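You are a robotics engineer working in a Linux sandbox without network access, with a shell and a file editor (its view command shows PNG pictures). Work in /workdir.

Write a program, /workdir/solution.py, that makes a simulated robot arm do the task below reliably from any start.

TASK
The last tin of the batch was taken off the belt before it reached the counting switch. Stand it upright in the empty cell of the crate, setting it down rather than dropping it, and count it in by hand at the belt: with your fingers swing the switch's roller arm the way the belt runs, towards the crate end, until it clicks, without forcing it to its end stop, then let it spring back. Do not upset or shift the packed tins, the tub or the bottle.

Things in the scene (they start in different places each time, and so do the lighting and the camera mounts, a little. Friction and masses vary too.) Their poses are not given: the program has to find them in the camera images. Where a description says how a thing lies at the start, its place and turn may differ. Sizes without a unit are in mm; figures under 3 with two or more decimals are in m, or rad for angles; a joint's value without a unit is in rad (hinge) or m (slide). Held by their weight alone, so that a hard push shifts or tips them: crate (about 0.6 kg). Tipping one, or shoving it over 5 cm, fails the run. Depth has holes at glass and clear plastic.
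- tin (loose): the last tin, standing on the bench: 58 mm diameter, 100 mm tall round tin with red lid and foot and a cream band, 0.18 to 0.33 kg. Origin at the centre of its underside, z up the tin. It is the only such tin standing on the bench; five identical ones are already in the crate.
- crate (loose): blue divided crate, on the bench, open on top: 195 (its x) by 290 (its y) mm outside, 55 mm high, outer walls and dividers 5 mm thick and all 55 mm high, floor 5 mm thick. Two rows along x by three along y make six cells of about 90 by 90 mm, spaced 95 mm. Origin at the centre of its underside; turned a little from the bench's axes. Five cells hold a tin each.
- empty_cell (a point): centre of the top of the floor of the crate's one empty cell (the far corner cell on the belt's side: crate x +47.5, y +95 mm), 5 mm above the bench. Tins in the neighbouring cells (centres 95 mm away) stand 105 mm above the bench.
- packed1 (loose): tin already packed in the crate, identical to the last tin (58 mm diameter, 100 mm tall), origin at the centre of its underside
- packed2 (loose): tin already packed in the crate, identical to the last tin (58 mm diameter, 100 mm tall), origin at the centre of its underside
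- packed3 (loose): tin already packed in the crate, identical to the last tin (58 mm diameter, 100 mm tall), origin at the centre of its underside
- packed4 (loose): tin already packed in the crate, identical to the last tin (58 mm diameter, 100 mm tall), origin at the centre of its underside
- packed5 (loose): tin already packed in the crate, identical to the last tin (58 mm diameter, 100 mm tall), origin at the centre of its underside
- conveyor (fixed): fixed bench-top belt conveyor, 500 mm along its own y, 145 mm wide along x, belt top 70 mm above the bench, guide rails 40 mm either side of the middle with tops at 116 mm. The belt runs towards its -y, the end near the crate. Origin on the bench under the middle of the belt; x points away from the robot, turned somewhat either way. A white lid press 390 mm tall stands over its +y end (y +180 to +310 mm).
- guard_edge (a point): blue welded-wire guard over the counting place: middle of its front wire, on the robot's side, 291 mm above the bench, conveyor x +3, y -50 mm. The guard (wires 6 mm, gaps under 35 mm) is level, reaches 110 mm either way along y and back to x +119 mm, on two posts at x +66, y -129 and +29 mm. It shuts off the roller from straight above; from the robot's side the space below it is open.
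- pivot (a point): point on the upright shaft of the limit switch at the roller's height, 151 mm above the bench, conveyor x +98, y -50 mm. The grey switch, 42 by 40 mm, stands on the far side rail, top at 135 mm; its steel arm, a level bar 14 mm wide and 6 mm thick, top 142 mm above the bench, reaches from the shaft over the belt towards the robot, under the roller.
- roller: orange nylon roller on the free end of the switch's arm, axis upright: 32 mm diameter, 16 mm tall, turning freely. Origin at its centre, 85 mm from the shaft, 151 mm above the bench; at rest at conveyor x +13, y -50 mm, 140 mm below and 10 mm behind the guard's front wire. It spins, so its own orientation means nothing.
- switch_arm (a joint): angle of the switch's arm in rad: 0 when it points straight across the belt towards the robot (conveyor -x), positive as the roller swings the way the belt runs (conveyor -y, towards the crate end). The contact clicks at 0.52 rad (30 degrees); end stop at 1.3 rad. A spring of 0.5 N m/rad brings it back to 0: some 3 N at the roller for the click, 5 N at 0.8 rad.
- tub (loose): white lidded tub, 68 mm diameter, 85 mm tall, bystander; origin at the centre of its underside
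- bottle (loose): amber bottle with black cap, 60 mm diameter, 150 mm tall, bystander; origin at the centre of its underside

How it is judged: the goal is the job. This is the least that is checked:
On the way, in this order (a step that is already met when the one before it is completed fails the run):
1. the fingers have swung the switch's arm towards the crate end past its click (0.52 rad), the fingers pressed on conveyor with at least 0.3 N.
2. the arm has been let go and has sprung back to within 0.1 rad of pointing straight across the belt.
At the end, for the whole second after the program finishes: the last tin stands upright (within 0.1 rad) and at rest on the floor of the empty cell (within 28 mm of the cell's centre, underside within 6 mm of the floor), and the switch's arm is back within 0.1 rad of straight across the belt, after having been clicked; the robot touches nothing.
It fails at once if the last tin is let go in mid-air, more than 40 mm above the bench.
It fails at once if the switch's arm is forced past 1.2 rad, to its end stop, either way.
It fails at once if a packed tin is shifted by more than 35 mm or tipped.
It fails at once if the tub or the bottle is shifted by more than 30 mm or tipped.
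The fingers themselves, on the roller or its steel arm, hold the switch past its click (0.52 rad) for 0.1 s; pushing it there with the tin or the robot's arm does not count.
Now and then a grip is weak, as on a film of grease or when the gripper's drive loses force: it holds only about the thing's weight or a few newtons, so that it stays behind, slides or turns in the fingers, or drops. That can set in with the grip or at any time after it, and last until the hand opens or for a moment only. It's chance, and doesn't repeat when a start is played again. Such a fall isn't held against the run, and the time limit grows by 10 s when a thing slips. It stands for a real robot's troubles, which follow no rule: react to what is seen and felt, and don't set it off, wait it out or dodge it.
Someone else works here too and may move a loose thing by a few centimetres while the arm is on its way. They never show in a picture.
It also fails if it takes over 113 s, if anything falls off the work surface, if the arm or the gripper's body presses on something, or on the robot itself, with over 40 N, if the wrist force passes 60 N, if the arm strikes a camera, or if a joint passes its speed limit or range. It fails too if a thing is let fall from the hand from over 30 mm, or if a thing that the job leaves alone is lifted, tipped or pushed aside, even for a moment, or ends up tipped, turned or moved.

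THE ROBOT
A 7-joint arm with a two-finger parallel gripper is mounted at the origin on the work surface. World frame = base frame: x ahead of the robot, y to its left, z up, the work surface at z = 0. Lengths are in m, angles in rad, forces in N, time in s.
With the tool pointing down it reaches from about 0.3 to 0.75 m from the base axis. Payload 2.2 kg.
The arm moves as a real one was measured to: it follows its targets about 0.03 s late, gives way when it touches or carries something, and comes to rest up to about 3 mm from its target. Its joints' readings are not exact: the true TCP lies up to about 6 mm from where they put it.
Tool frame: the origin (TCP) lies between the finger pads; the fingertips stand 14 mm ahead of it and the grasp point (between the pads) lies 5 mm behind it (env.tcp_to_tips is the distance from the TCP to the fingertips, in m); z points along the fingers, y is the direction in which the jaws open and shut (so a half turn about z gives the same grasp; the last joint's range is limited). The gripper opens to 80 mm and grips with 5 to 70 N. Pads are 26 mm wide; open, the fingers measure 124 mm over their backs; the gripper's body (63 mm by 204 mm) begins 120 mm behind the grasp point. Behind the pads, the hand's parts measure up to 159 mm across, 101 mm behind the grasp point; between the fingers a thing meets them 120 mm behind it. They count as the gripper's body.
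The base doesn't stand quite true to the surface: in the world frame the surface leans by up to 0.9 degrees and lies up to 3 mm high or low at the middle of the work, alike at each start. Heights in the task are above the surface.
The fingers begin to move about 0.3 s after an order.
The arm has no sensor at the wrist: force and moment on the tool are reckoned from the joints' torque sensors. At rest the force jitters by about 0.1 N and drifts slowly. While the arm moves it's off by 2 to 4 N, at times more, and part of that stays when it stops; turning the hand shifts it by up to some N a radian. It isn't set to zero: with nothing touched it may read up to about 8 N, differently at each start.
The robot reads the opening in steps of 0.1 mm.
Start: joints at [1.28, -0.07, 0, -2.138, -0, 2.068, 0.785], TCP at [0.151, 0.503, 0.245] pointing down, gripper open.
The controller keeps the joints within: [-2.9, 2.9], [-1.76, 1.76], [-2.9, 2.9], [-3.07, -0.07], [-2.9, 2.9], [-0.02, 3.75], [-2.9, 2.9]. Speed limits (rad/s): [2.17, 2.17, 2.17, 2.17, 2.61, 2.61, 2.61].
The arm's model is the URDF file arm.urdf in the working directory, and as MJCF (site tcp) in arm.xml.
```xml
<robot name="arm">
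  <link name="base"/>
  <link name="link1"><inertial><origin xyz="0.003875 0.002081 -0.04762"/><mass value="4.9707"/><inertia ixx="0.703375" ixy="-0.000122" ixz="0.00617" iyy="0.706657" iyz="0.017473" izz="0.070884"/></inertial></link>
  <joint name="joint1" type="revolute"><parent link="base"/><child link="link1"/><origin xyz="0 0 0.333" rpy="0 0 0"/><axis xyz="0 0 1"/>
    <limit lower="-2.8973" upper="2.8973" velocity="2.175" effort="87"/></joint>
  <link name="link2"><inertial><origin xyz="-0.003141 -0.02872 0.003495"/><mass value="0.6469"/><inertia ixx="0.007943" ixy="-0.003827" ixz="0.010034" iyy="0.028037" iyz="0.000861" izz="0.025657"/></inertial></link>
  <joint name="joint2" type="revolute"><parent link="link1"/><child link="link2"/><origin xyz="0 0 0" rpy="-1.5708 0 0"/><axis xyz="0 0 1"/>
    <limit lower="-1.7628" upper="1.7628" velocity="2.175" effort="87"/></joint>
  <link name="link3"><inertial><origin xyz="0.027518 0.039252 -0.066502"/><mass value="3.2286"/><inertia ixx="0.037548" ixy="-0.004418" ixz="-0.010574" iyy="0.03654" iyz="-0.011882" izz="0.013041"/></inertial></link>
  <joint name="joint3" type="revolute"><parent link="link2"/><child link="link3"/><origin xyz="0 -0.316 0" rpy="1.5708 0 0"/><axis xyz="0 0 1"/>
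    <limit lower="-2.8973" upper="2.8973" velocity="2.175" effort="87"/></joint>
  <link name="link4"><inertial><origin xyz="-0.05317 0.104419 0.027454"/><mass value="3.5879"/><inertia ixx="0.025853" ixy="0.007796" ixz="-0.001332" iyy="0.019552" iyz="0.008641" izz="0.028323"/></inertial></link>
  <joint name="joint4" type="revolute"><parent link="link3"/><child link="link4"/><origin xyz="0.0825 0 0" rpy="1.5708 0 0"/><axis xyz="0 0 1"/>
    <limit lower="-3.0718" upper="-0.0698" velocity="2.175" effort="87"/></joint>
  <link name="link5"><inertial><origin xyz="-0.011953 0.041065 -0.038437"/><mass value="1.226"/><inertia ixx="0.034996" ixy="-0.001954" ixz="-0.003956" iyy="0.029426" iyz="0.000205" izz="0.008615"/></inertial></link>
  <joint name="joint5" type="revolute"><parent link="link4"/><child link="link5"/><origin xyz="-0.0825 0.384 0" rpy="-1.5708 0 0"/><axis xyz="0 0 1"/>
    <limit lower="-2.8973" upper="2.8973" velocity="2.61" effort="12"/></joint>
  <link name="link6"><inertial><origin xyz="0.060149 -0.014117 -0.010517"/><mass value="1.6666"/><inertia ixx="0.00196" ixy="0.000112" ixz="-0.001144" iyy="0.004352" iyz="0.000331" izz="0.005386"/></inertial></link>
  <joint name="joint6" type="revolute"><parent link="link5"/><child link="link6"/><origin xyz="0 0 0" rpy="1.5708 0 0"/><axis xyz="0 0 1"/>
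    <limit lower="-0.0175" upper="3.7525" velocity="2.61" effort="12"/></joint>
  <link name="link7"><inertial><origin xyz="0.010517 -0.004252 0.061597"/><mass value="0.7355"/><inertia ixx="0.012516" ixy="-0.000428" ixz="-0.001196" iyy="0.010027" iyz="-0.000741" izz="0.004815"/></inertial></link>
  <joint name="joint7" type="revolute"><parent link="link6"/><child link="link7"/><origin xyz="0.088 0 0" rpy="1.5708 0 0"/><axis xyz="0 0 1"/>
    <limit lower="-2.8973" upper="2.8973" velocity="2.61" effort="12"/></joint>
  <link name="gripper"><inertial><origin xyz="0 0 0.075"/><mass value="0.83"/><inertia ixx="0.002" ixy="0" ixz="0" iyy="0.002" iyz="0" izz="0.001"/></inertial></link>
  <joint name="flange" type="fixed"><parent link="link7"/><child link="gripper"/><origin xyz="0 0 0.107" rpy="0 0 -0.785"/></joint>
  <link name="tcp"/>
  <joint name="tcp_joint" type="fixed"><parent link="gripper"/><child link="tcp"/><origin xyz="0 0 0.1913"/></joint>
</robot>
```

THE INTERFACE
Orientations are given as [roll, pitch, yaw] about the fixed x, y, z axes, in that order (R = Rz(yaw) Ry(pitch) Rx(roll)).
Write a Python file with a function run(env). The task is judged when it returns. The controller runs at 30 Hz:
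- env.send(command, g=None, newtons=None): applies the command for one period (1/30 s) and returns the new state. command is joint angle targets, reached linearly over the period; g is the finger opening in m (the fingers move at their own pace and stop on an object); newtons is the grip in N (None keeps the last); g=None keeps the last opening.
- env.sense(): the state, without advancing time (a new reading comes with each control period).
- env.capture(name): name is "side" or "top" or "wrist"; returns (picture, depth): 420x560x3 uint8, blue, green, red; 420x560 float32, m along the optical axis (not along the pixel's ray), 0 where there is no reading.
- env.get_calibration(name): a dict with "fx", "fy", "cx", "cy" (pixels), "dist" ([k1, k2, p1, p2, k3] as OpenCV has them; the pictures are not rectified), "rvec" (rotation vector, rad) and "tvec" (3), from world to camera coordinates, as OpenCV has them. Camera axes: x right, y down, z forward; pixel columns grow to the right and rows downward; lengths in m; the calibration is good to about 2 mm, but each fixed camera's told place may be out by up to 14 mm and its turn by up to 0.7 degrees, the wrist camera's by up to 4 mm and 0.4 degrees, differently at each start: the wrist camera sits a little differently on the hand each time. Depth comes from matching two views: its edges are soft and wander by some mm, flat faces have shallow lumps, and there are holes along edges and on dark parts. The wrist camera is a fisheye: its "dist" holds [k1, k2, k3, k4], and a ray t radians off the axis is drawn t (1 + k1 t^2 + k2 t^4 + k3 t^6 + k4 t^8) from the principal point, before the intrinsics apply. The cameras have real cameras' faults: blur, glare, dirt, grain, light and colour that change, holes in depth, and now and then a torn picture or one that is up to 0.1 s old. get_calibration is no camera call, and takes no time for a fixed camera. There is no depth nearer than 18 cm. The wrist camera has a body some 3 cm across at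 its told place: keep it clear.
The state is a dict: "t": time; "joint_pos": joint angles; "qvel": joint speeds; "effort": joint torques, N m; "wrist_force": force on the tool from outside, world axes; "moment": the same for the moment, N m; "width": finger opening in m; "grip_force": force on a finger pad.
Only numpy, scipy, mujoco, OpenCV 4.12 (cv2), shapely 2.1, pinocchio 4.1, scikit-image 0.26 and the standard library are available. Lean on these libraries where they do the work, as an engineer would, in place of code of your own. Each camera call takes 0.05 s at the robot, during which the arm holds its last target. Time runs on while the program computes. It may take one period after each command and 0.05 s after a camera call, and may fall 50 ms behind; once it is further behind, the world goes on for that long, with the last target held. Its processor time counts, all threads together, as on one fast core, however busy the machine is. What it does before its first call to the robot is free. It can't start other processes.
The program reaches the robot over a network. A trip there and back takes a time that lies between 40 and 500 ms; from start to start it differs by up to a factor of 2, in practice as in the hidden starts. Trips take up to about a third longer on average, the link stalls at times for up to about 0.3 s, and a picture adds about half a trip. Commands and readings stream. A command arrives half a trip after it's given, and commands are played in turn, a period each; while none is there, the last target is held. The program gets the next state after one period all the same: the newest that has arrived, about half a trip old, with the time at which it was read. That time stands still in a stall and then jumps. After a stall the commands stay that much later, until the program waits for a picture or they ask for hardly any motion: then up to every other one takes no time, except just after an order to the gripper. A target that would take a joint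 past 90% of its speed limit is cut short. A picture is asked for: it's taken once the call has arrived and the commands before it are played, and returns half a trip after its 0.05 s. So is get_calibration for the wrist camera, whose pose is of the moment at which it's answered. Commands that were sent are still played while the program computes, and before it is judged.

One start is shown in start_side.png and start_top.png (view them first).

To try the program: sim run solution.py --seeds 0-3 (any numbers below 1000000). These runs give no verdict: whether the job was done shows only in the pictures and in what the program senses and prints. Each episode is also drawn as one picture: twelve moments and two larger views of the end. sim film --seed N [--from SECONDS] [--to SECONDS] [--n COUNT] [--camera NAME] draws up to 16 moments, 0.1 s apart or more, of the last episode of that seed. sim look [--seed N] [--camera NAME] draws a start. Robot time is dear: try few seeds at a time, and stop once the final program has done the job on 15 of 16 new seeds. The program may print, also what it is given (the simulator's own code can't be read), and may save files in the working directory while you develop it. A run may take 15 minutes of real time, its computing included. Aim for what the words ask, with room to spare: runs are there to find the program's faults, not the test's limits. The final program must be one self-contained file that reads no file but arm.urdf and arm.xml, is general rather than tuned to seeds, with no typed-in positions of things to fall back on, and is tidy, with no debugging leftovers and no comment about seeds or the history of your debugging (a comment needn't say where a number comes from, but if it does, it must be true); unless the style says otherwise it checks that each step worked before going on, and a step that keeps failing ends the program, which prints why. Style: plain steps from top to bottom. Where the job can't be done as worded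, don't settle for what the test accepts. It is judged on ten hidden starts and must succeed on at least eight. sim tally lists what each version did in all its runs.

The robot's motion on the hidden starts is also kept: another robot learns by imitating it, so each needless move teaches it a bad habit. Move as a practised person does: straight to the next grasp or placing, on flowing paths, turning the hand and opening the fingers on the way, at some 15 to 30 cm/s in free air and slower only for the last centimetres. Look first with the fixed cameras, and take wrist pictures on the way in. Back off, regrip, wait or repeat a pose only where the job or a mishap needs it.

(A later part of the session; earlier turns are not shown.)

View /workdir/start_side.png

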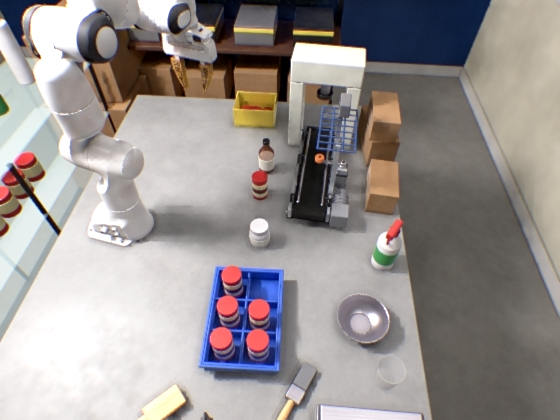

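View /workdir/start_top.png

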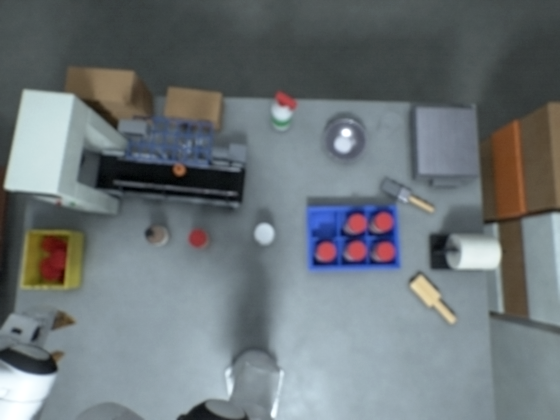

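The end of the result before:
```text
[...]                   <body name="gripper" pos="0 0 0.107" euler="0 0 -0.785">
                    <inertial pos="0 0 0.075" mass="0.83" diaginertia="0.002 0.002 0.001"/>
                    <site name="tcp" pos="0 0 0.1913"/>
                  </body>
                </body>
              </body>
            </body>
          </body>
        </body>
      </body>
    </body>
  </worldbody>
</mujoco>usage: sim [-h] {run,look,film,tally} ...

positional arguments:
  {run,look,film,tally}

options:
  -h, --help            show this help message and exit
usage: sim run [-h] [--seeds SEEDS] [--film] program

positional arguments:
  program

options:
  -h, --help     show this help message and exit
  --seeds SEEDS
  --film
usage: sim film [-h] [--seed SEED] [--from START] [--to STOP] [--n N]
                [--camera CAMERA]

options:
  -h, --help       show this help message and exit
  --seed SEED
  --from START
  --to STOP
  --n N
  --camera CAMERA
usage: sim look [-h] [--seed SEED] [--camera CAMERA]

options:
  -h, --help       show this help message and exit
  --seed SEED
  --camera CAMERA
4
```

```bash
cd /workdir; mkdir -p data; cat > grab.py <<'E'
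import numpy as np, pickle, time, os
def run(env):
    d={'s0':env.sense()}
    for n in ['side','top','wrist']:
        d[n]=env.capture(n)+(env.get_calibration(n),)
        print(n,env.sense()['t'],d[n][2])
    d['s']=env.sense()
    print(d['s'],env.tcp_to_tips,[a for a in dir(env) if a[0]!='_'])
    k='%.4f'%d['top'][2]['tvec'][0]
    print(k)
    pickle.dump(d,open('data/g_%s.pkl'%k,'wb'))
E
time sim run grab.py --seeds 0-7; ls data pics
```

```text
seed 0: ran (4.08 s)
  peaks (forces smoothed over 0.04 s; joint_speed as a share of its limit): {'wrist_N': 0.02, 'joint_speed': 0.0}
  printed:
    side 0.5083 {'fx': 379.84625, 'fy': 379.37375, 'cx': 276.07, 'cy': 211.2325, 'dist': array([-0.05518,  0.06231, -0.00017,  0.00153, -0.02112]), 'rvec': array([ 2.44986498,  0.03525515, -0.01912933]), 'tvec': array([-0.527816  ,  0.05663826,  1.32223113])}
    top 1.2333 {'fx': 384.8016666666667, 'fy': 384.8016666666667, 'cx': 279.5, 'cy': 209.5, 'dist': array([-0.05,  0.06,  0.  ,  0.  ,  0.  ]), 'rvec': array([ 2.13196963, -2.1587029 ,  0.17287561]), 'tvec': array([-0.05705333,  0.56033884,  1.23970881])}
    wrist 2.5083 {'fx': 232.00187499999998, 'fy': 232.29062500000003, 'cx': 276.4025, 'cy': 208.84375, 'dist': array([-1.84e-02, -1.22e-03, -1.33e-03,  4.00e-05]), 'rvec': array([-2.85699547,  0.42114089,  0.05397552]), 'tvec': array([0.01057053, 0.47326201, 0.55270211])}
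    {'t': 2.5083, 'joint_pos': array([ 1.27981931e+00, -7.10227302e-02,  1.18134153e-05, -2.14077462e+00,
            1.91792324e-06,  2.06801363e+00,  7.85005805e-01]), 'qvel': array([ 0.00070975,  0.0018264 , -0.00073961,  0.00020473,  0.00032495,
           -0.00029396, -0.00020168]), 'effort': array([  0.97231608, -28.836858  ,   0.84670874,  24.15811927,
             0.92213009,   2.47426491,  -0.03569202]), 'wrist_force': array([ 1.92077627,  1.34680653, -2.30828761]), 'moment': array([ 0.16313066, -0.44388277, -0.10905094]), 'grip_force': 0.0, 'width': 0.080496} 0.014 ['PlanningError', 'capture', 'get_calibration', 'send', 'sense', 'tcp_to_tips']
    -0.0571
seed 1: ran (4.11 s)
  peaks (forces smoothed over 0.04 s; joint_speed as a share of its limit): {'wrist_N': 0.02, 'joint_speed': 0.0}
  printed:
    side 0.4917 {'fx': 379.84625, 'fy': 379.37375, 'cx': 276.07, 'cy': 211.2325, 'dist': array([-0.05518,  0.06231, -0.00017,  0.00153, -0.02112]), 'rvec': array([ 2.46528486, -0.01077853, -0.03129996]), 'tvec': array([-0.52931792,  0.07636333,  1.32486649])}
    top 1.2917 {'fx': 384.8016666666667, 'fy': 384.8016666666667, 'cx': 279.5, 'cy': 209.5, 'dist': array([-0.05,  0.06,  0.  ,  0.  ,  0.  ]), 'rvec': array([ 2.11436876, -2.15701816,  0.17156977]), 'tvec': array([-0.02764299,  0.54733993,  1.25388222])}
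    wrist 2.5667 {'fx': 232.00187499999998, 'fy': 232.29062500000003, 'cx': 276.4025, 'cy': 208.84375, 'dist': array([-1.84e-02, -1.22e-03, -1.33e-03,  4.00e-05]), 'rvec': array([-2.85699576,  0.42114066,  0.05397538]), 'tvec': array([0.01057273, 0.47326221, 0.55270287])}
    {'t': 2.5667, 'joint_pos': array([ 1.27984998e+00, -7.10248360e-02, -5.07709994e-05, -2.14078251e+00,
            4.60328247e-05,  2.06801913e+00,  7.85026679e-01]), 'qvel': array([-0.00077924,  0.00061148,  0.00053799,  0.00065416,  0.00023624,
            0.0002218 , -0.00052364]), 'effort': array([ 2.63766232e-01, -2.77944618e+01,  1.56113973e-01,  2.46872654e+01,
            5.26221729e-01,  3.17472049e+00, -7.46668525e-03]), 'wrist_force': array([-0.67886444, -2.60746226, -0.58687987]), 'moment': array([-0.10971535,  0.02058702, -0.0781631 ]), 'grip_force': 0.0, 'width': 0.080496} 0.014 ['PlanningError', 'capture', 'get_calibration', 'send', 'sense', 'tcp_to_tips']
    -0.0276
seed 2: ran (3.87 s)
  peaks (forces smoothed over 0.04 s; joint_speed as a share of its limit): {'wrist_N': 0.02, 'joint_speed': 0.0}
  printed:
    side 0.4833 {'fx': 379.84625, 'fy': 379.37375, 'cx': 276.07, 'cy': 211.2325, 'dist': array([-0.05518,  0.06231, -0.00017,  0.00153, -0.02112]), 'rvec': array([2.48680092, 0.02233338, 0.00709783]), 'tvec': array([-0.55577343,  0.05094627,  1.32829914])}
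    top 1.1833 {'fx': 384.8016666666667, 'fy': 384.8016666666667, 'cx': 279.5, 'cy': 209.5, 'dist': array([-0.05,  0.06,  0.  ,  0.  ,  0.  ]), 'rvec': array([ 2.16782378, -2.13398554,  0.20537911]), 'tvec': array([-0.07188473,  0.56443382,  1.26425323])}
    wrist 2.3417 {'fx': 232.00187499999998, 'fy': 232.29062500000003, 'cx': 276.4025, 'cy': 208.84375, 'dist': array([-1.84e-02, -1.22e-03, -1.33e-03,  4.00e-05]), 'rvec': array([-2.85699559,  0.42114106,  0.05397551]), 'tvec': array([0.01057025, 0.47325889, 0.55270554])}
    {'t': 2.3417, 'joint_pos': array([ 1.27980134e+00, -7.10324405e-02, -2.61675913e-05, -2.14078808e+00,
            4.41025392e-05,  2.06800713e+00,  7.85016101e-01]), 'qvel': array([ 4.83691153e-05,  1.98456784e-05, -3.14860043e-04, -1.76415966e-03,
           -2.47172578e-04,  4.35148811e-04, -1.87106121e-04]), 'effort': array([-2.76360016e-02, -2.87920629e+01, -1.24411972e-01,  2.47385161e+01,
            4.17155684e-01,  2.91391746e+00,  7.53354738e-02]), 'wrist_force': array([-0.20568338,  0.03406262, -2.05274071]), 'moment': array([ 0.06185107,  0.14065924, -0.00975329]), 'grip_force': 0.0, 'width': 0.080496} 0.014 ['PlanningError', 'capture', 'get_calibration', 'send', 'sense', 'tcp_to_tips']
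    -0.0719
seed 3: ran (3.93 s)
  peaks (forces smoothed over 0.04 s; joint_speed as a share of its limit): {'wrist_N': 0.02, 'joint_speed': 0.0}
  printed:
    side 0.4917 {'fx': 379.84625, 'fy': 379.37375, 'cx': 276.07, 'cy': 211.2325, 'dist': array([-0.05518,  0.06231, -0.00017,  0.00153, -0.02112]), 'rvec': array([ 2.47389382e+00,  2.44700430e-02, -2.42127384e-03]), 'tvec': array([-0.52699883,  0.05488257,  1.29909185])}
    top 1.275 {'fx': 384.8016666666667, 'fy': 384.8016666666667, 'cx': 279.5, 'cy': 209.5, 'dist': array([-0.05,  0.06,  0.  ,  0.  ,  0.  ]), 'rvec': array([ 2.18172028, -2.13058214,  0.13870587]), 'tvec': array([-0.05466103,  0.53306783,  1.28172645])}
    wrist 2.3917 {'fx': 232.00187499999998, 'fy': 232.29062500000003, 'cx': 276.4025, 'cy': 208.84375, 'dist': array([-1.84e-02, -1.22e-03, -1.33e-03,  4.00e-05]), 'rvec': array([-2.85699574,  0.42114079,  0.05397552]), 'tvec': array([0.01057011, 0.47326194, 0.55270219])}
    {'t': 2.3917, 'joint_pos': array([ 1.27979286e+00, -7.10439914e-02, -2.07646781e-05, -2.14082498e+00,
            3.17631651e-05,  2.06798137e+00,  7.85000562e-01]), 'qvel': array([-0.000433  ,  0.00123558, -0.0001807 , -0.00176709, -0.000515  ,
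            0.00074185,  0.00023554]), 'effort': array([  0.36943164, -26.68041735,   0.26709019,  22.52351587,
             0.62540357,   2.32860726,   0.05758243]), 'wrist_force': array([0.84231031, 0.85747511, 1.96823173]), 'moment': array([ 0.11371775, -0.08533963, -0.01881602]), 'grip_force': 0.0, 'width': 0.080496} 0.014 ['PlanningError', 'capture', 'get_calibration', 'send', 'sense', 'tcp_to_tips']
    -0.0547
seed 4: ran (3.22 s)
  peaks (forces smoothed over 0.04 s; joint_speed as a share of its limit): {'wrist_N': 0.02, 'joint_speed': 0.0}
  printed:
    side 0.3917 {'fx': 379.84625, 'fy': 379.37375, 'cx': 276.07, 'cy': 211.2325, 'dist': array([-0.05518,  0.06231, -0.00017,  0.00153, -0.02112]), 'rvec': array([ 2.45340982,  0.09953837, -0.04604523]), 'tvec': array([-0.49487962,  0.03557553,  1.3751878 ])}
    top 0.8833 {'fx': 384.8016666666667, 'fy': 384.8016666666667, 'cx': 279.5, 'cy': 209.5, 'dist': array([-0.05,  0.06,  0.  ,  0.  ,  0.  ]), 'rvec': array([ 2.13760265, -2.1253534 ,  0.16430259]), 'tvec': array([-0.04316984,  0.55077043,  1.25315411])}
    wrist 1.7 {'fx': 232.00187499999998, 'fy': 232.29062500000003, 'cx': 276.4025, 'cy': 208.84375, 'dist': array([-1.84e-02, -1.22e-03, -1.33e-03,  4.00e-05]), 'rvec': array([-2.85699561,  0.42114073,  0.05397523]), 'tvec': array([0.01057478, 0.47326291, 0.55270278])}
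    {'t': 1.7, 'joint_pos': array([ 1.27980132e+00, -7.10347063e-02, -1.46902302e-05, -2.14082057e+00,
            2.85295660e-05,  2.06799914e+00,  7.84993050e-01]), 'qvel': array([-4.87676482e-04,  1.36850037e-05,  9.06711240e-04,  5.71107661e-05,
            5.69757876e-04, -5.30059029e-05, -5.79665413e-04]), 'effort': array([ -1.41693225, -28.11931411,  -1.51878137,  24.84811174,
            -0.16572882,   3.34970927,  -0.14041274]), 'wrist_force': array([-3.76093823, -1.29490478, -0.73997767]), 'moment': array([-0.16278474,  0.57424398, -0.22462403]), 'grip_force': 0.0, 'width': 0.080496} 0.014 ['PlanningError', 'capture', 'get_calibration', 'send', 'sense', 'tcp_to_tips']
    -0.0432
seed 5: ran (4.23 s)
  peaks (forces smoothed over 0.04 s; joint_speed as a share of its limit): {'wrist_N': 0.02, 'joint_speed': 0.0}
  printed:
    side 0.5833 {'fx': 379.84625, 'fy': 379.37375, 'cx': 276.07, 'cy': 211.2325, 'dist': array([-0.05518,  0.06231, -0.00017,  0.00153, -0.02112]), 'rvec': array([ 2.45154013, -0.01166996, -0.02122834]), 'tvec': array([-0.51770298,  0.09656623,  1.3297772 ])}
    top 1.3917 {'fx': 384.8016666666667, 'fy': 384.8016666666667, 'cx': 279.5, 'cy': 209.5, 'dist': array([-0.05,  0.06,  0.  ,  0.  ,  0.  ]), 'rvec': array([ 2.13268787, -2.17511292,  0.18846851]), 'tvec': array([-0.05194402,  0.54506275,  1.24695141])}
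    wrist 2.6667 {'fx': 232.00187499999998, 'fy': 232.29062500000003, 'cx': 276.4025, 'cy': 208.84375, 'dist': array([-1.84e-02, -1.22e-03, -1.33e-03,  4.00e-05]), 'rvec': array([-2.85699562,  0.4211404 ,  0.05397546]), 'tvec': array([0.01056842, 0.4732589 , 0.55270488])}
    {'t': 2.6667, 'joint_pos': array([ 1.27982739e+00, -7.10481827e-02,  1.27310679e-05, -2.14078907e+00,
            5.14270758e-05,  2.06799037e+00,  7.85019986e-01]), 'qvel': array([-0.00038977, -0.00010335,  0.00065519,  0.00043803, -0.0004936 ,
            0.00138232, -0.00062765]), 'effort': array([ -0.32944112, -28.31472185,  -0.44145793,  24.86401656,
             0.69783195,   3.42009573,   0.32474157]), 'wrist_force': array([-0.72277581, -1.5194219 , -0.67150187]), 'moment': array([-0.44043243,  0.0998271 ,  0.25659898]), 'grip_force': 0.0, 'width': 0.080496} 0.014 ['PlanningError', 'capture', 'get_calibration', 'send', 'sense', 'tcp_to_tips']
    -0.0519
seed 6: ran (3.39 s)
  peaks (forces smoothed over 0.04 s; joint_speed as a share of its limit): {'wrist_N': 0.02, 'joint_speed': 0.0}
  printed:
    side 0.4 {'fx': 379.84625, 'fy': 379.37375, 'cx': 276.07, 'cy': 211.2325, 'dist': array([-0.05518,  0.06231, -0.00017,  0.00153, -0.02112]), 'rvec': array([ 2.44899543e+00,  8.96572664e-02, -1.91116587e-03]), 'tvec': array([-0.52540561,  0.05166987,  1.33293551])}
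    top 0.95 {'fx': 384.8016666666667, 'fy': 384.8016666666667, 'cx': 279.5, 'cy': 209.5, 'dist': array([-0.05,  0.06,  0.  ,  0.  ,  0.  ]), 'rvec': array([ 2.17213102, -2.13610386,  0.16395346]), 'tvec': array([-0.07700365,  0.55456863,  1.25775106])}
    wrist 1.9083 {'fx': 232.00187499999998, 'fy': 232.29062500000003, 'cx': 276.4025, 'cy': 208.84375, 'dist': array([-1.84e-02, -1.22e-03, -1.33e-03,  4.00e-05]), 'rvec': array([-2.8569957 ,  0.42114051,  0.05397538]), 'tvec': array([0.01057221, 0.47326249, 0.5527023 ])}
    {'t': 1.9083, 'joint_pos': array([ 1.27979234e+00, -7.10460819e-02, -3.06082981e-05, -2.14082203e+00,
            1.66202666e-05,  2.06802972e+00,  7.84997280e-01]), 'qvel': array([ 6.20000745e-05, -2.81200060e-04, -9.75262204e-04,  9.69802294e-05,
           -3.37315627e-04, -1.75894213e-04,  6.22635178e-04]), 'effort': array([ -0.56524882, -27.51771166,  -0.66969031,  22.78259969,
             0.61442136,   2.11709702,   0.3627569 ]), 'wrist_force': array([-0.04732634,  2.50009994,  0.16604352]), 'moment': array([ 0.34647127, -0.03826755,  0.28844935]), 'grip_force': 0.0, 'width': 0.080496} 0.014 ['PlanningError', 'capture', 'get_calibration', 'send', 'sense', 'tcp_to_tips']
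    -0.0770
seed 7: ran (3.31 s)
  peaks (forces smoothed over 0.04 s; joint_speed as a share of its limit): {'wrist_N': 0.02, 'joint_speed': 0.0}
  printed:
    side 0.3833 {'fx': 379.84625, 'fy': 379.37375, 'cx': 276.07, 'cy': 211.2325, 'dist': array([-0.05518,  0.06231, -0.00017,  0.00153, -0.02112]), 'rvec': array([ 2.45699319e+00, -1.23464719e-03, -3.19854318e-02]), 'tvec': array([-0.50537434,  0.07960353,  1.34153646])}
    top 0.95 {'fx': 384.8016666666667, 'fy': 384.8016666666667, 'cx': 279.5, 'cy': 209.5, 'dist': array([-0.05,  0.06,  0.  ,  0.  ,  0.  ]), 'rvec': array([ 2.16111065, -2.09169672,  0.17486299]), 'tvec': array([-0.05555889,  0.55095661,  1.23581109])}
    wrist 1.85 {'fx': 232.00187499999998, 'fy': 232.29062500000003, 'cx': 276.4025, 'cy': 208.84375, 'dist': array([-1.84e-02, -1.22e-03, -1.33e-03,  4.00e-05]), 'rvec': array([-2.85699565,  0.42114084,  0.05397558]), 'tvec': array([0.01057689, 0.47326452, 0.55270175])}
    {'t': 1.85, 'joint_pos': array([ 1.27984406e+00, -7.10315479e-02, -1.60532645e-05, -2.14082022e+00,
            3.88360361e-06,  2.06802979e+00,  7.85009420e-01]), 'qvel': array([ 0.00019499, -0.00039686, -0.00063825,  0.0003592 ,  0.00243976,
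            0.00123583, -0.00086817]), 'effort': array([  0.52970334, -27.72699322,   0.40991135,  24.13057136,
             0.69766459,   2.97803774,   0.07362619]), 'wrist_force': array([ 0.63856586, -1.3099502 , -0.13346725]), 'moment': array([-1.56117847e-01, -7.47968475e-02,  5.83824104e-05]), 'grip_force': 0.0, 'width': 0.080496} 0.014 ['PlanningError', 'capture', 'get_calibration', 'send', 'sense', 'tcp_to_tips']
    -0.0556
8 run
data:
g_-0.0276.pkl
g_-0.0432.pkl
g_-0.0519.pkl
g_-0.0547.pkl
g_-0.0556.pkl
g_-0.0571.pkl
g_-0.0719.pkl
g_-0.0770.pkl

pics:

real	0m11.263s
user	0m0.022s
sys	0m0.004s
```

```bash
cd /workdir; i=0; for k in 0571 0276 0719 0547 0432 0519 0770 0556; do mv data/g_-0.$k.pkl data/s$i.pkl; i=$((i+1)); done
cat > v.py <<'E'
import pickle,cv2,numpy as np
D=[pickle.load(open(f'data/s{i}.pkl','rb')) for i in range(8)]
for n in ['top','side']:
    cv2.imwrite(f'pics/{n}.png',np.vstack([np.hstack([D[min(j*3+i,7)][n][0] for i in range(3)]) for j in range(3)]))
def dc(d,a,b): 
    x=cv2.applyColorMap(np.clip((d-a)/(b-a)*255,0,255).astype('u1'),cv2.COLORMAP_TURBO); x[d==0]=0; return x
cv2.imwrite('pics/w.png',np.vstack([np.hstack([D[0]['wrist'][0],D[1]['wrist'][0],dc(D[0]['wrist'][1],.1,.6)]),np.hstack([dc(D[0]['top'][1],.9,1.3),dc(D[1]['top'][1],.9,1.3),dc(D[0]['side'][1],.8,1.8)])]))
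E
python3 v.py; python3 -c "import matplotlib"
```

View /workdir/pics/top.png

View /workdir/pics/side.png

View /workdir/pics/w.png

```text
Traceback (most recent call last):
  File "<string>", line 1, in <module>
    import matplotlib
ModuleNotFoundError: No module named 'matplotlib'
```

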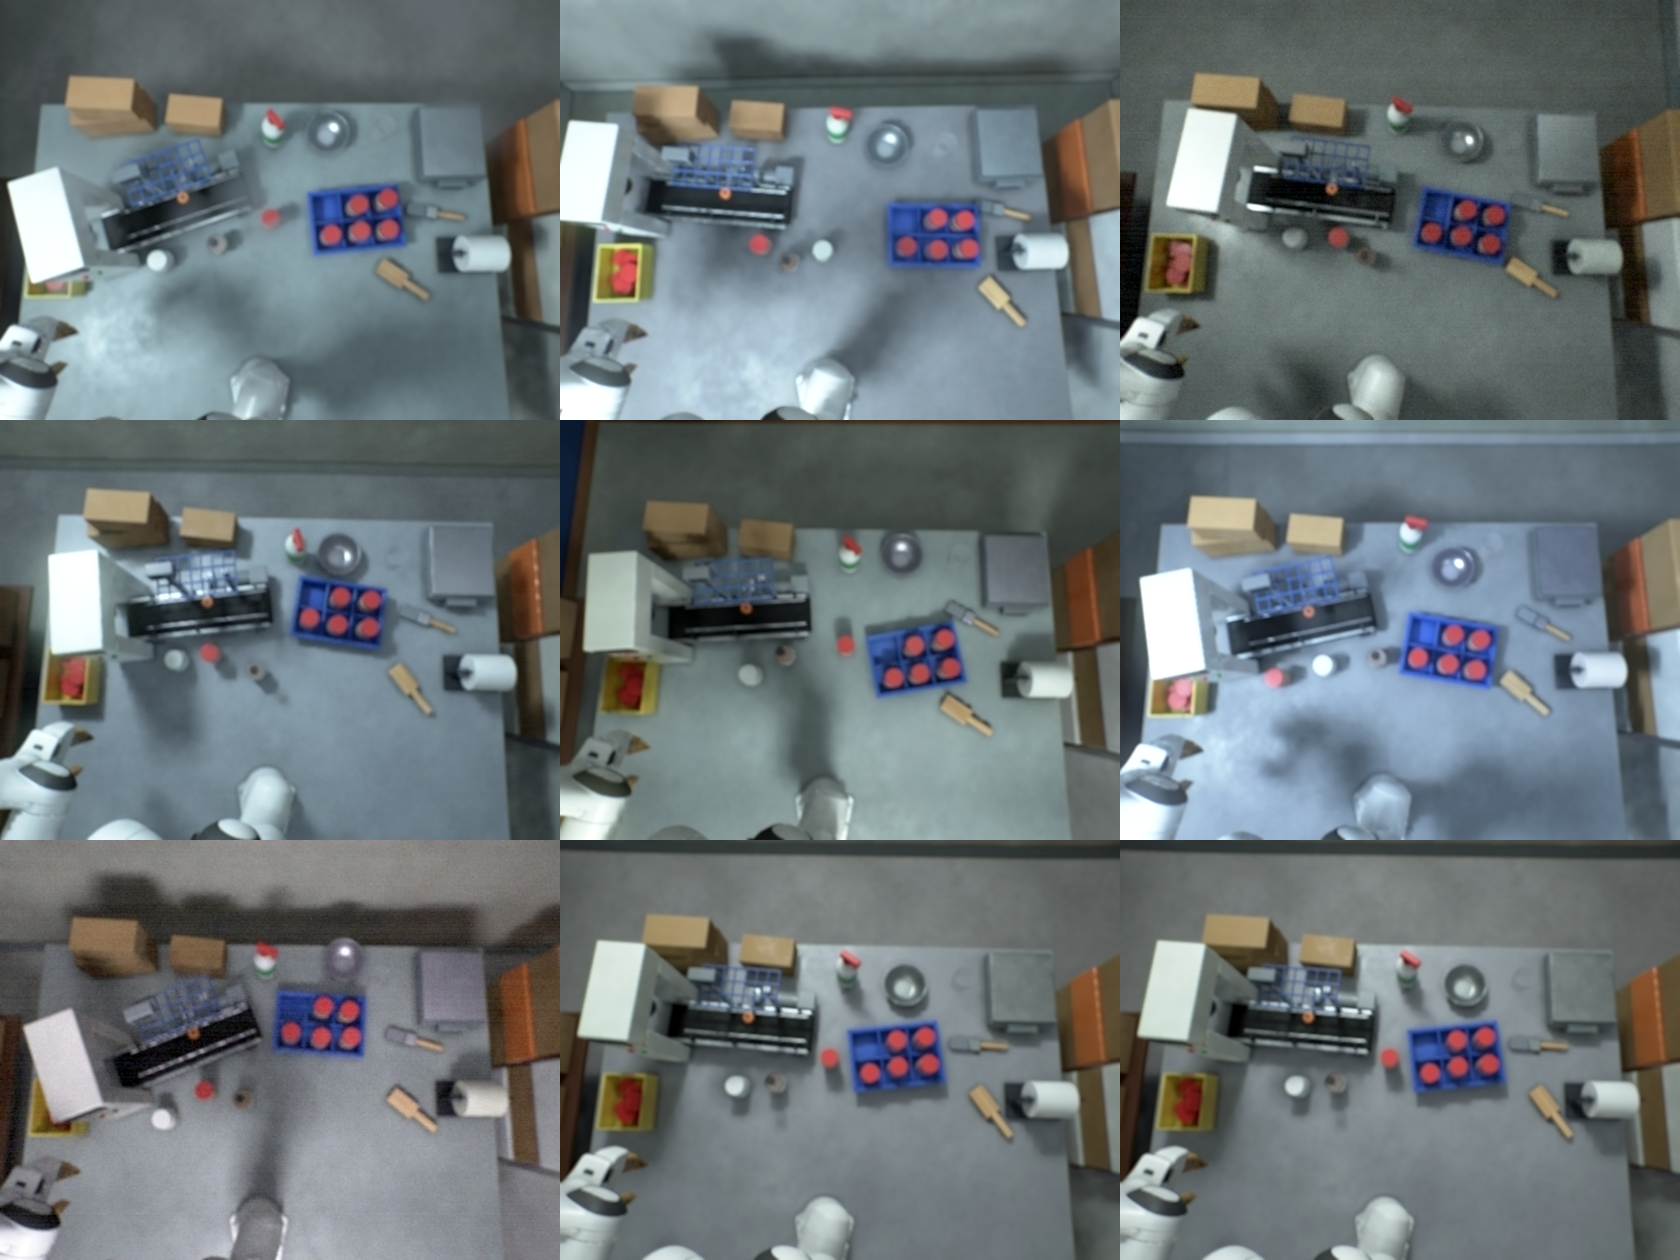

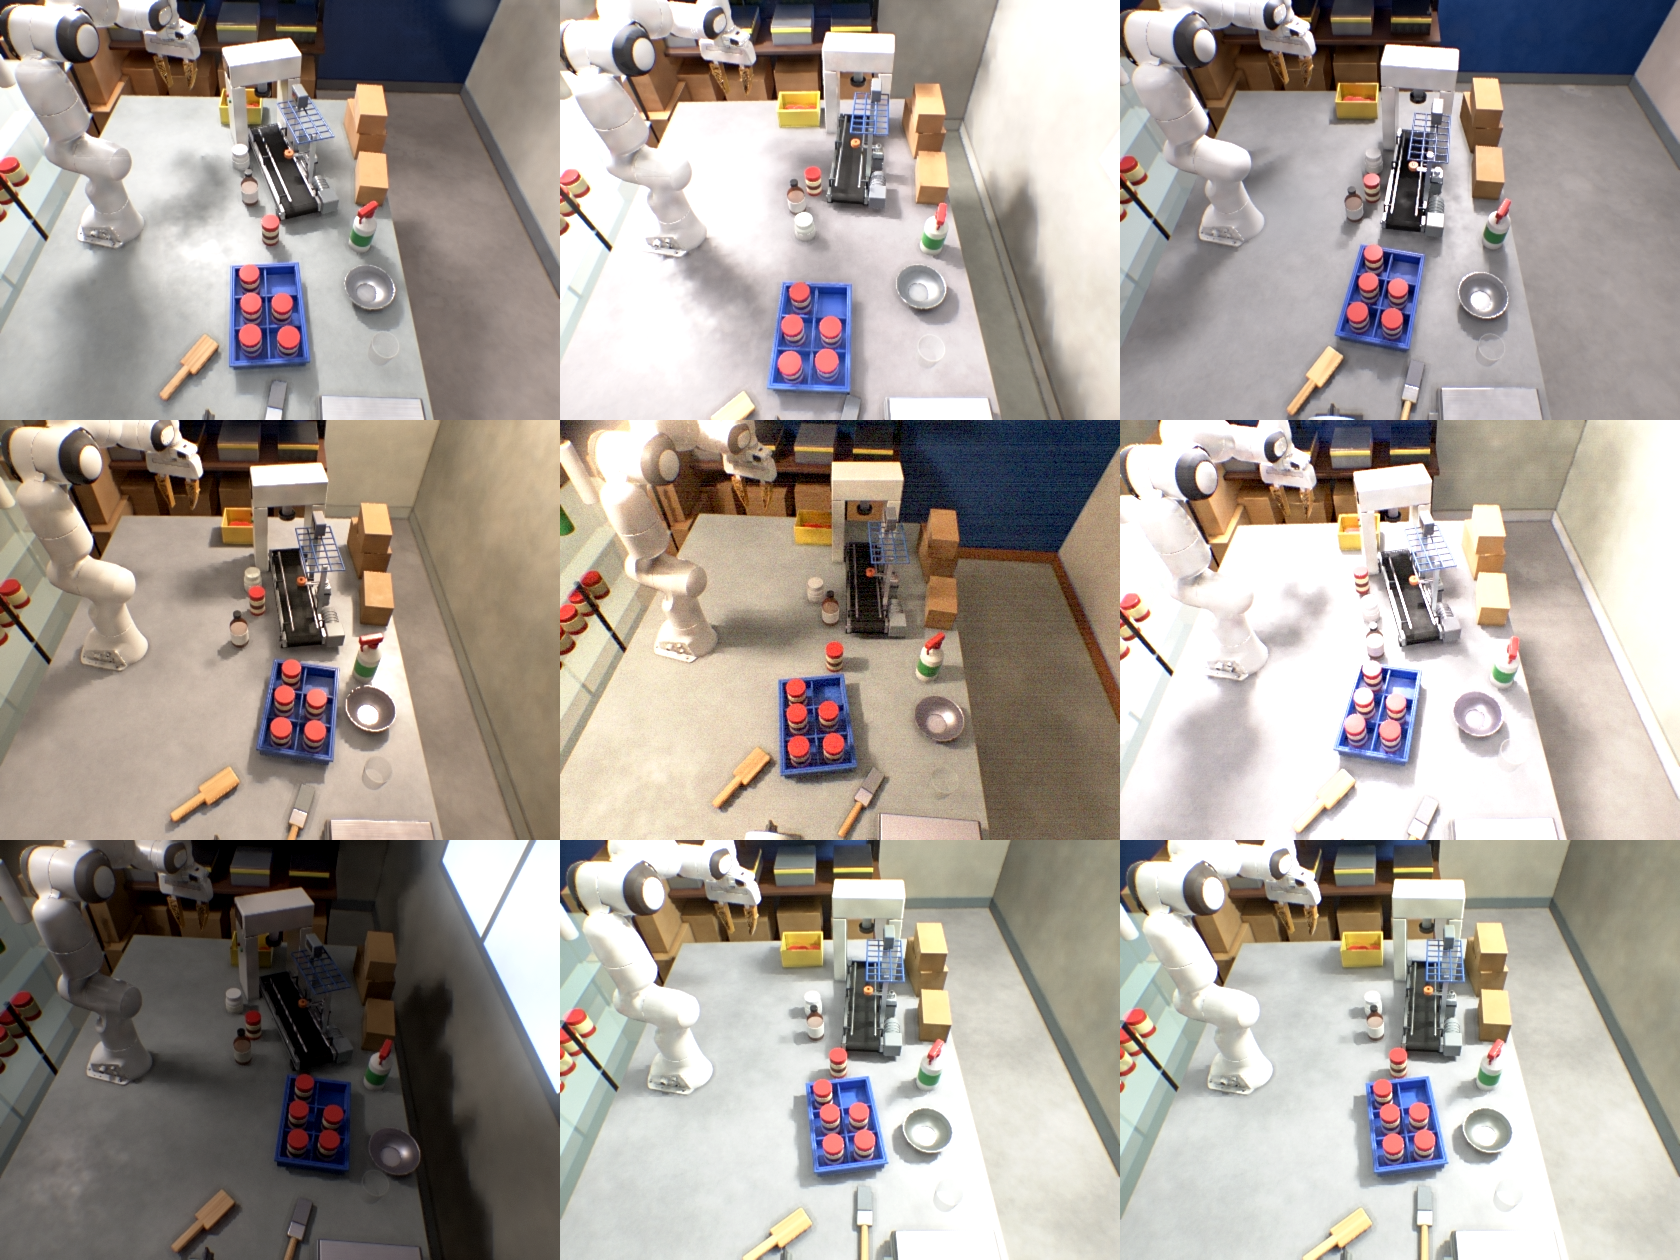

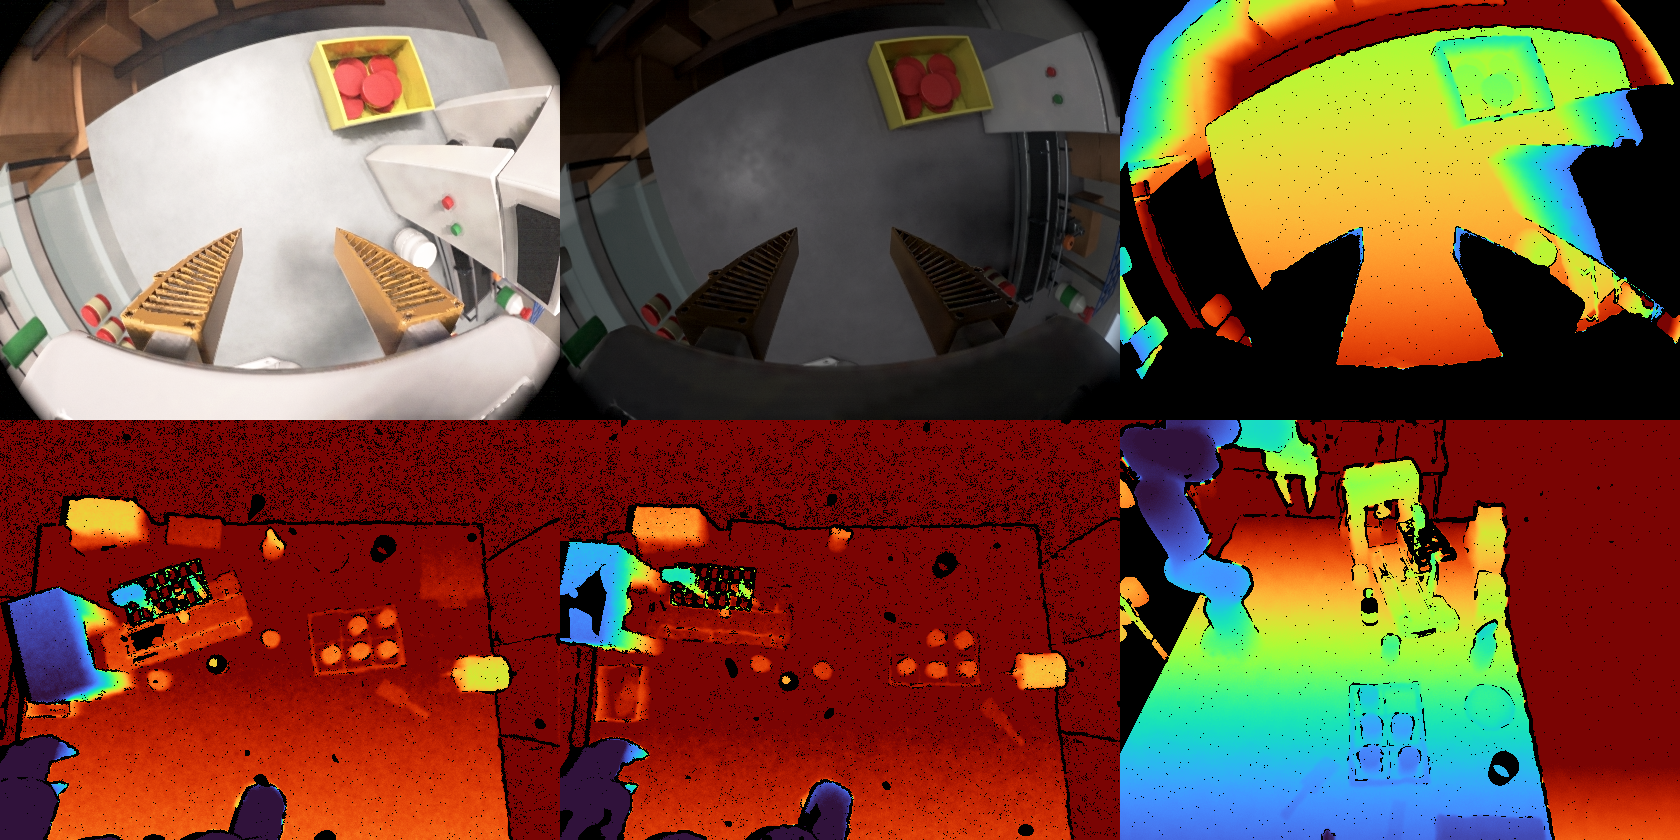

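```bash
cd /workdir; cat > u.py <<'E'
import pickle,cv2,numpy as np
def rays(c):
    u,v=np.meshgrid(np.arange(560.),np.arange(420.))
    K=np.array([[c['fx'],0,c['cx']],[0,c['fy'],c['cy']],[0,0,1]])
    p=np.stack([u,v],-1).reshape(-1,1,2)
    n=cv2.fisheye.undistortPoints(p,K,c['dist']) if len(c['dist'])==4 else cv2.undistortPoints(p,K,c['dist'])
    return np.concatenate([n.reshape(420,560,2),np.ones((420,560,1))],-1)
def cloud(v):
    im,d,c=v; R=cv2.Rodrigues(c['rvec'])[0]; o=-R.T@c['tvec']
    return o+(rays(c)@R)*d[...,None],o
def dc(d,a,b): 
    x=cv2.applyColorMap(np.clip((d-a)/(b-a)*255,0,255).astype('u1'),cv2.COLORMAP_TURBO); x[d==0]=0; return x
E
cat > v.py <<'E'
from u import *
import mujoco
np.set_printoptions(precision=4,suppress=True)
D=[pickle.load(open(f'data/s{i}.pkl','rb')) for i in range(8)]
m=mujoco.MjModel.from_xml_path('arm.xml');dd=mujoco.MjData(m)
outs=[]
for d in D:
    dd.qpos[:]=d['s']['joint_pos'];mujoco.mj_kinematics(m,dd);Rt=dd.site_xmat[0].reshape(3,3);p=dd.site_xpos[0]
    c=d['wrist'][2];R=cv2.Rodrigues(c['rvec'])[0]; o=-R.T@c['tvec']
    if d is D[0]: print(Rt,p,Rt.T@R.T)
    print('cam',Rt.T@(o-p))
    for n in ['top','side','wrist']:
        P,o=cloud(d[n]);ok=(d[n][1]>0)
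        k=ok&(abs(P[...,2])<.04)&(P[...,0]>.1)&(P[...,0]<.8)&(abs(P[...,1])<.6)
        Q=P[k]
        for t in (.02,.01,.006):
            A=np.c_[Q[:,0]-.5,Q[:,1],np.ones(len(Q))];co=np.linalg.lstsq(A,Q[:,2],rcond=None)[0];r=Q[:,2]-A@co;Q=Q[abs(r)<t]
        print(n,o,co,r.std().round(4))
        if n=='top':
            im=np.zeros((400,600,3),'u1');Q=P[ok];Q=Q[np.argsort(Q[:,2])]
            col=dc(Q[:,2][None],-.02,.4)[0]
            for q,cc in zip(Q,col):
                cv2.circle(im,(int((.65-q[1])*500),int((.9-q[0])*500)),1,cc.tolist(),-1)
            for x in range(0,400,50): im[x]//=2
            for x in range(25,600,50): im[:,x]//=2
            im[:,325]=255
            outs.append(im)
outs.append(outs[0]*0)
cv2.imwrite('pics/h.png',np.vstack([np.hstack(outs[j*3:j*3+3]) for j in range(3)]))
cv2.imwrite('pics/z.png',np.hstack([cv2.resize(D[i]['side'][0][10:260,140:380],None,fx=3.6,fy=3.6,interpolation=cv2.INTER_CUBIC) for i in (0,3)]))
E
python3 v.py
```

View /workdir/pics/h.png

View /workdir/pics/z.png

```text
[[ 0.2869  0.958  -0.0005]
 [ 0.958  -0.2869 -0.0017]
 [-0.0017 -0.     -1.    ]] [0.1503 0.502  0.2443] [[-0.0017 -0.9679 -0.2515]
 [ 1.     -0.0017 -0.0003]
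 [-0.0002 -0.2515  0.9679]]
cam [ 0.0735 -0.0096 -0.1707]
top [ 0.3641 -0.0528  1.311 ] [-0.005  -0.0038  0.0041] 0.004
side [ 0.5568 -0.783   1.0521] [-0.0133 -0.0003  0.0027] 0.0031
wrist [0.1623 0.5754 0.4149] [-0.0101 -0.0132 -0.0025] 0.0015
cam [ 0.0735 -0.0096 -0.1707]
top [ 0.3367 -0.0392  1.3258] [-0.0056  0.0035 -0.0141] 0.0042
side [ 0.5567 -0.7694  1.0674] [-0.0081 -0.0076 -0.0077] 0.0032
wrist [0.1623 0.5754 0.4149] [-0.0087 -0.0145 -0.0007] 0.0012
cam [ 0.0735 -0.0096 -0.1707]
top [ 0.3552 -0.026   1.3399] [ 0.0035 -0.003   0.0088] 0.0041
side [ 0.5552 -0.7604  1.0905] [ 0.0069  0.0001 -0.0083] 0.0033
wrist [0.1623 0.5754 0.4149] [-0.004  -0.0145 -0.0016] 0.0013
cam [ 0.0735 -0.0096 -0.1707]
top [ 0.3673 -0.0423  1.3391] [-0.0021 -0.0137  0.0063] 0.0042
side [ 0.5362 -0.7515  1.0565] [ 0.0017 -0.0162 -0.0095] 0.0032
wrist [0.1623 0.5754 0.4149] [-0.0098 -0.0146 -0.0004] 0.0014
cam [ 0.0735 -0.0096 -0.1707]
top [ 0.3394 -0.0534  1.3257] [-0.0061 -0.0056 -0.0138] 0.0041
side [ 0.572  -0.7992  1.0823] [-0.0094 -0.0005 -0.0004] 0.0033
wrist [0.1623 0.5754 0.4149] [-0.0082 -0.0154 -0.0055] 0.0013
cam [ 0.0735 -0.0096 -0.1707]
top [ 0.3508 -0.03    1.3156] [-0.0027 -0.0049 -0.0064] 0.0042
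side [ 0.5353 -0.7735  1.0774] [-0.0001  0.0015  0.0087] 0.0032
wrist [0.1623 0.5754 0.4149] [-0.0045 -0.0137 -0.0057] 0.0014
cam [ 0.0735 -0.0096 -0.1707]
top [ 0.3745 -0.054   1.3237] [-0.0001 -0.0139 -0.004 ] 0.0041
side [ 0.5538 -0.7748  1.0716] [ 0.0069 -0.0058  0.0057] 0.0031
wrist [0.1623 0.5754 0.4149] [-0.0085 -0.015  -0.    ] 0.0014
cam [ 0.0735 -0.0096 -0.1707]
top [ 0.3315 -0.0529  1.3119] [ 0.0073 -0.0074 -0.0013] 0.0041
side [ 0.5365 -0.7827  1.0775] [-0.0022 -0.0047  0.0026] 0.0033
wrist [0.1623 0.5754 0.4149] [-0.0063 -0.0182  0.0021] 0.0013
```

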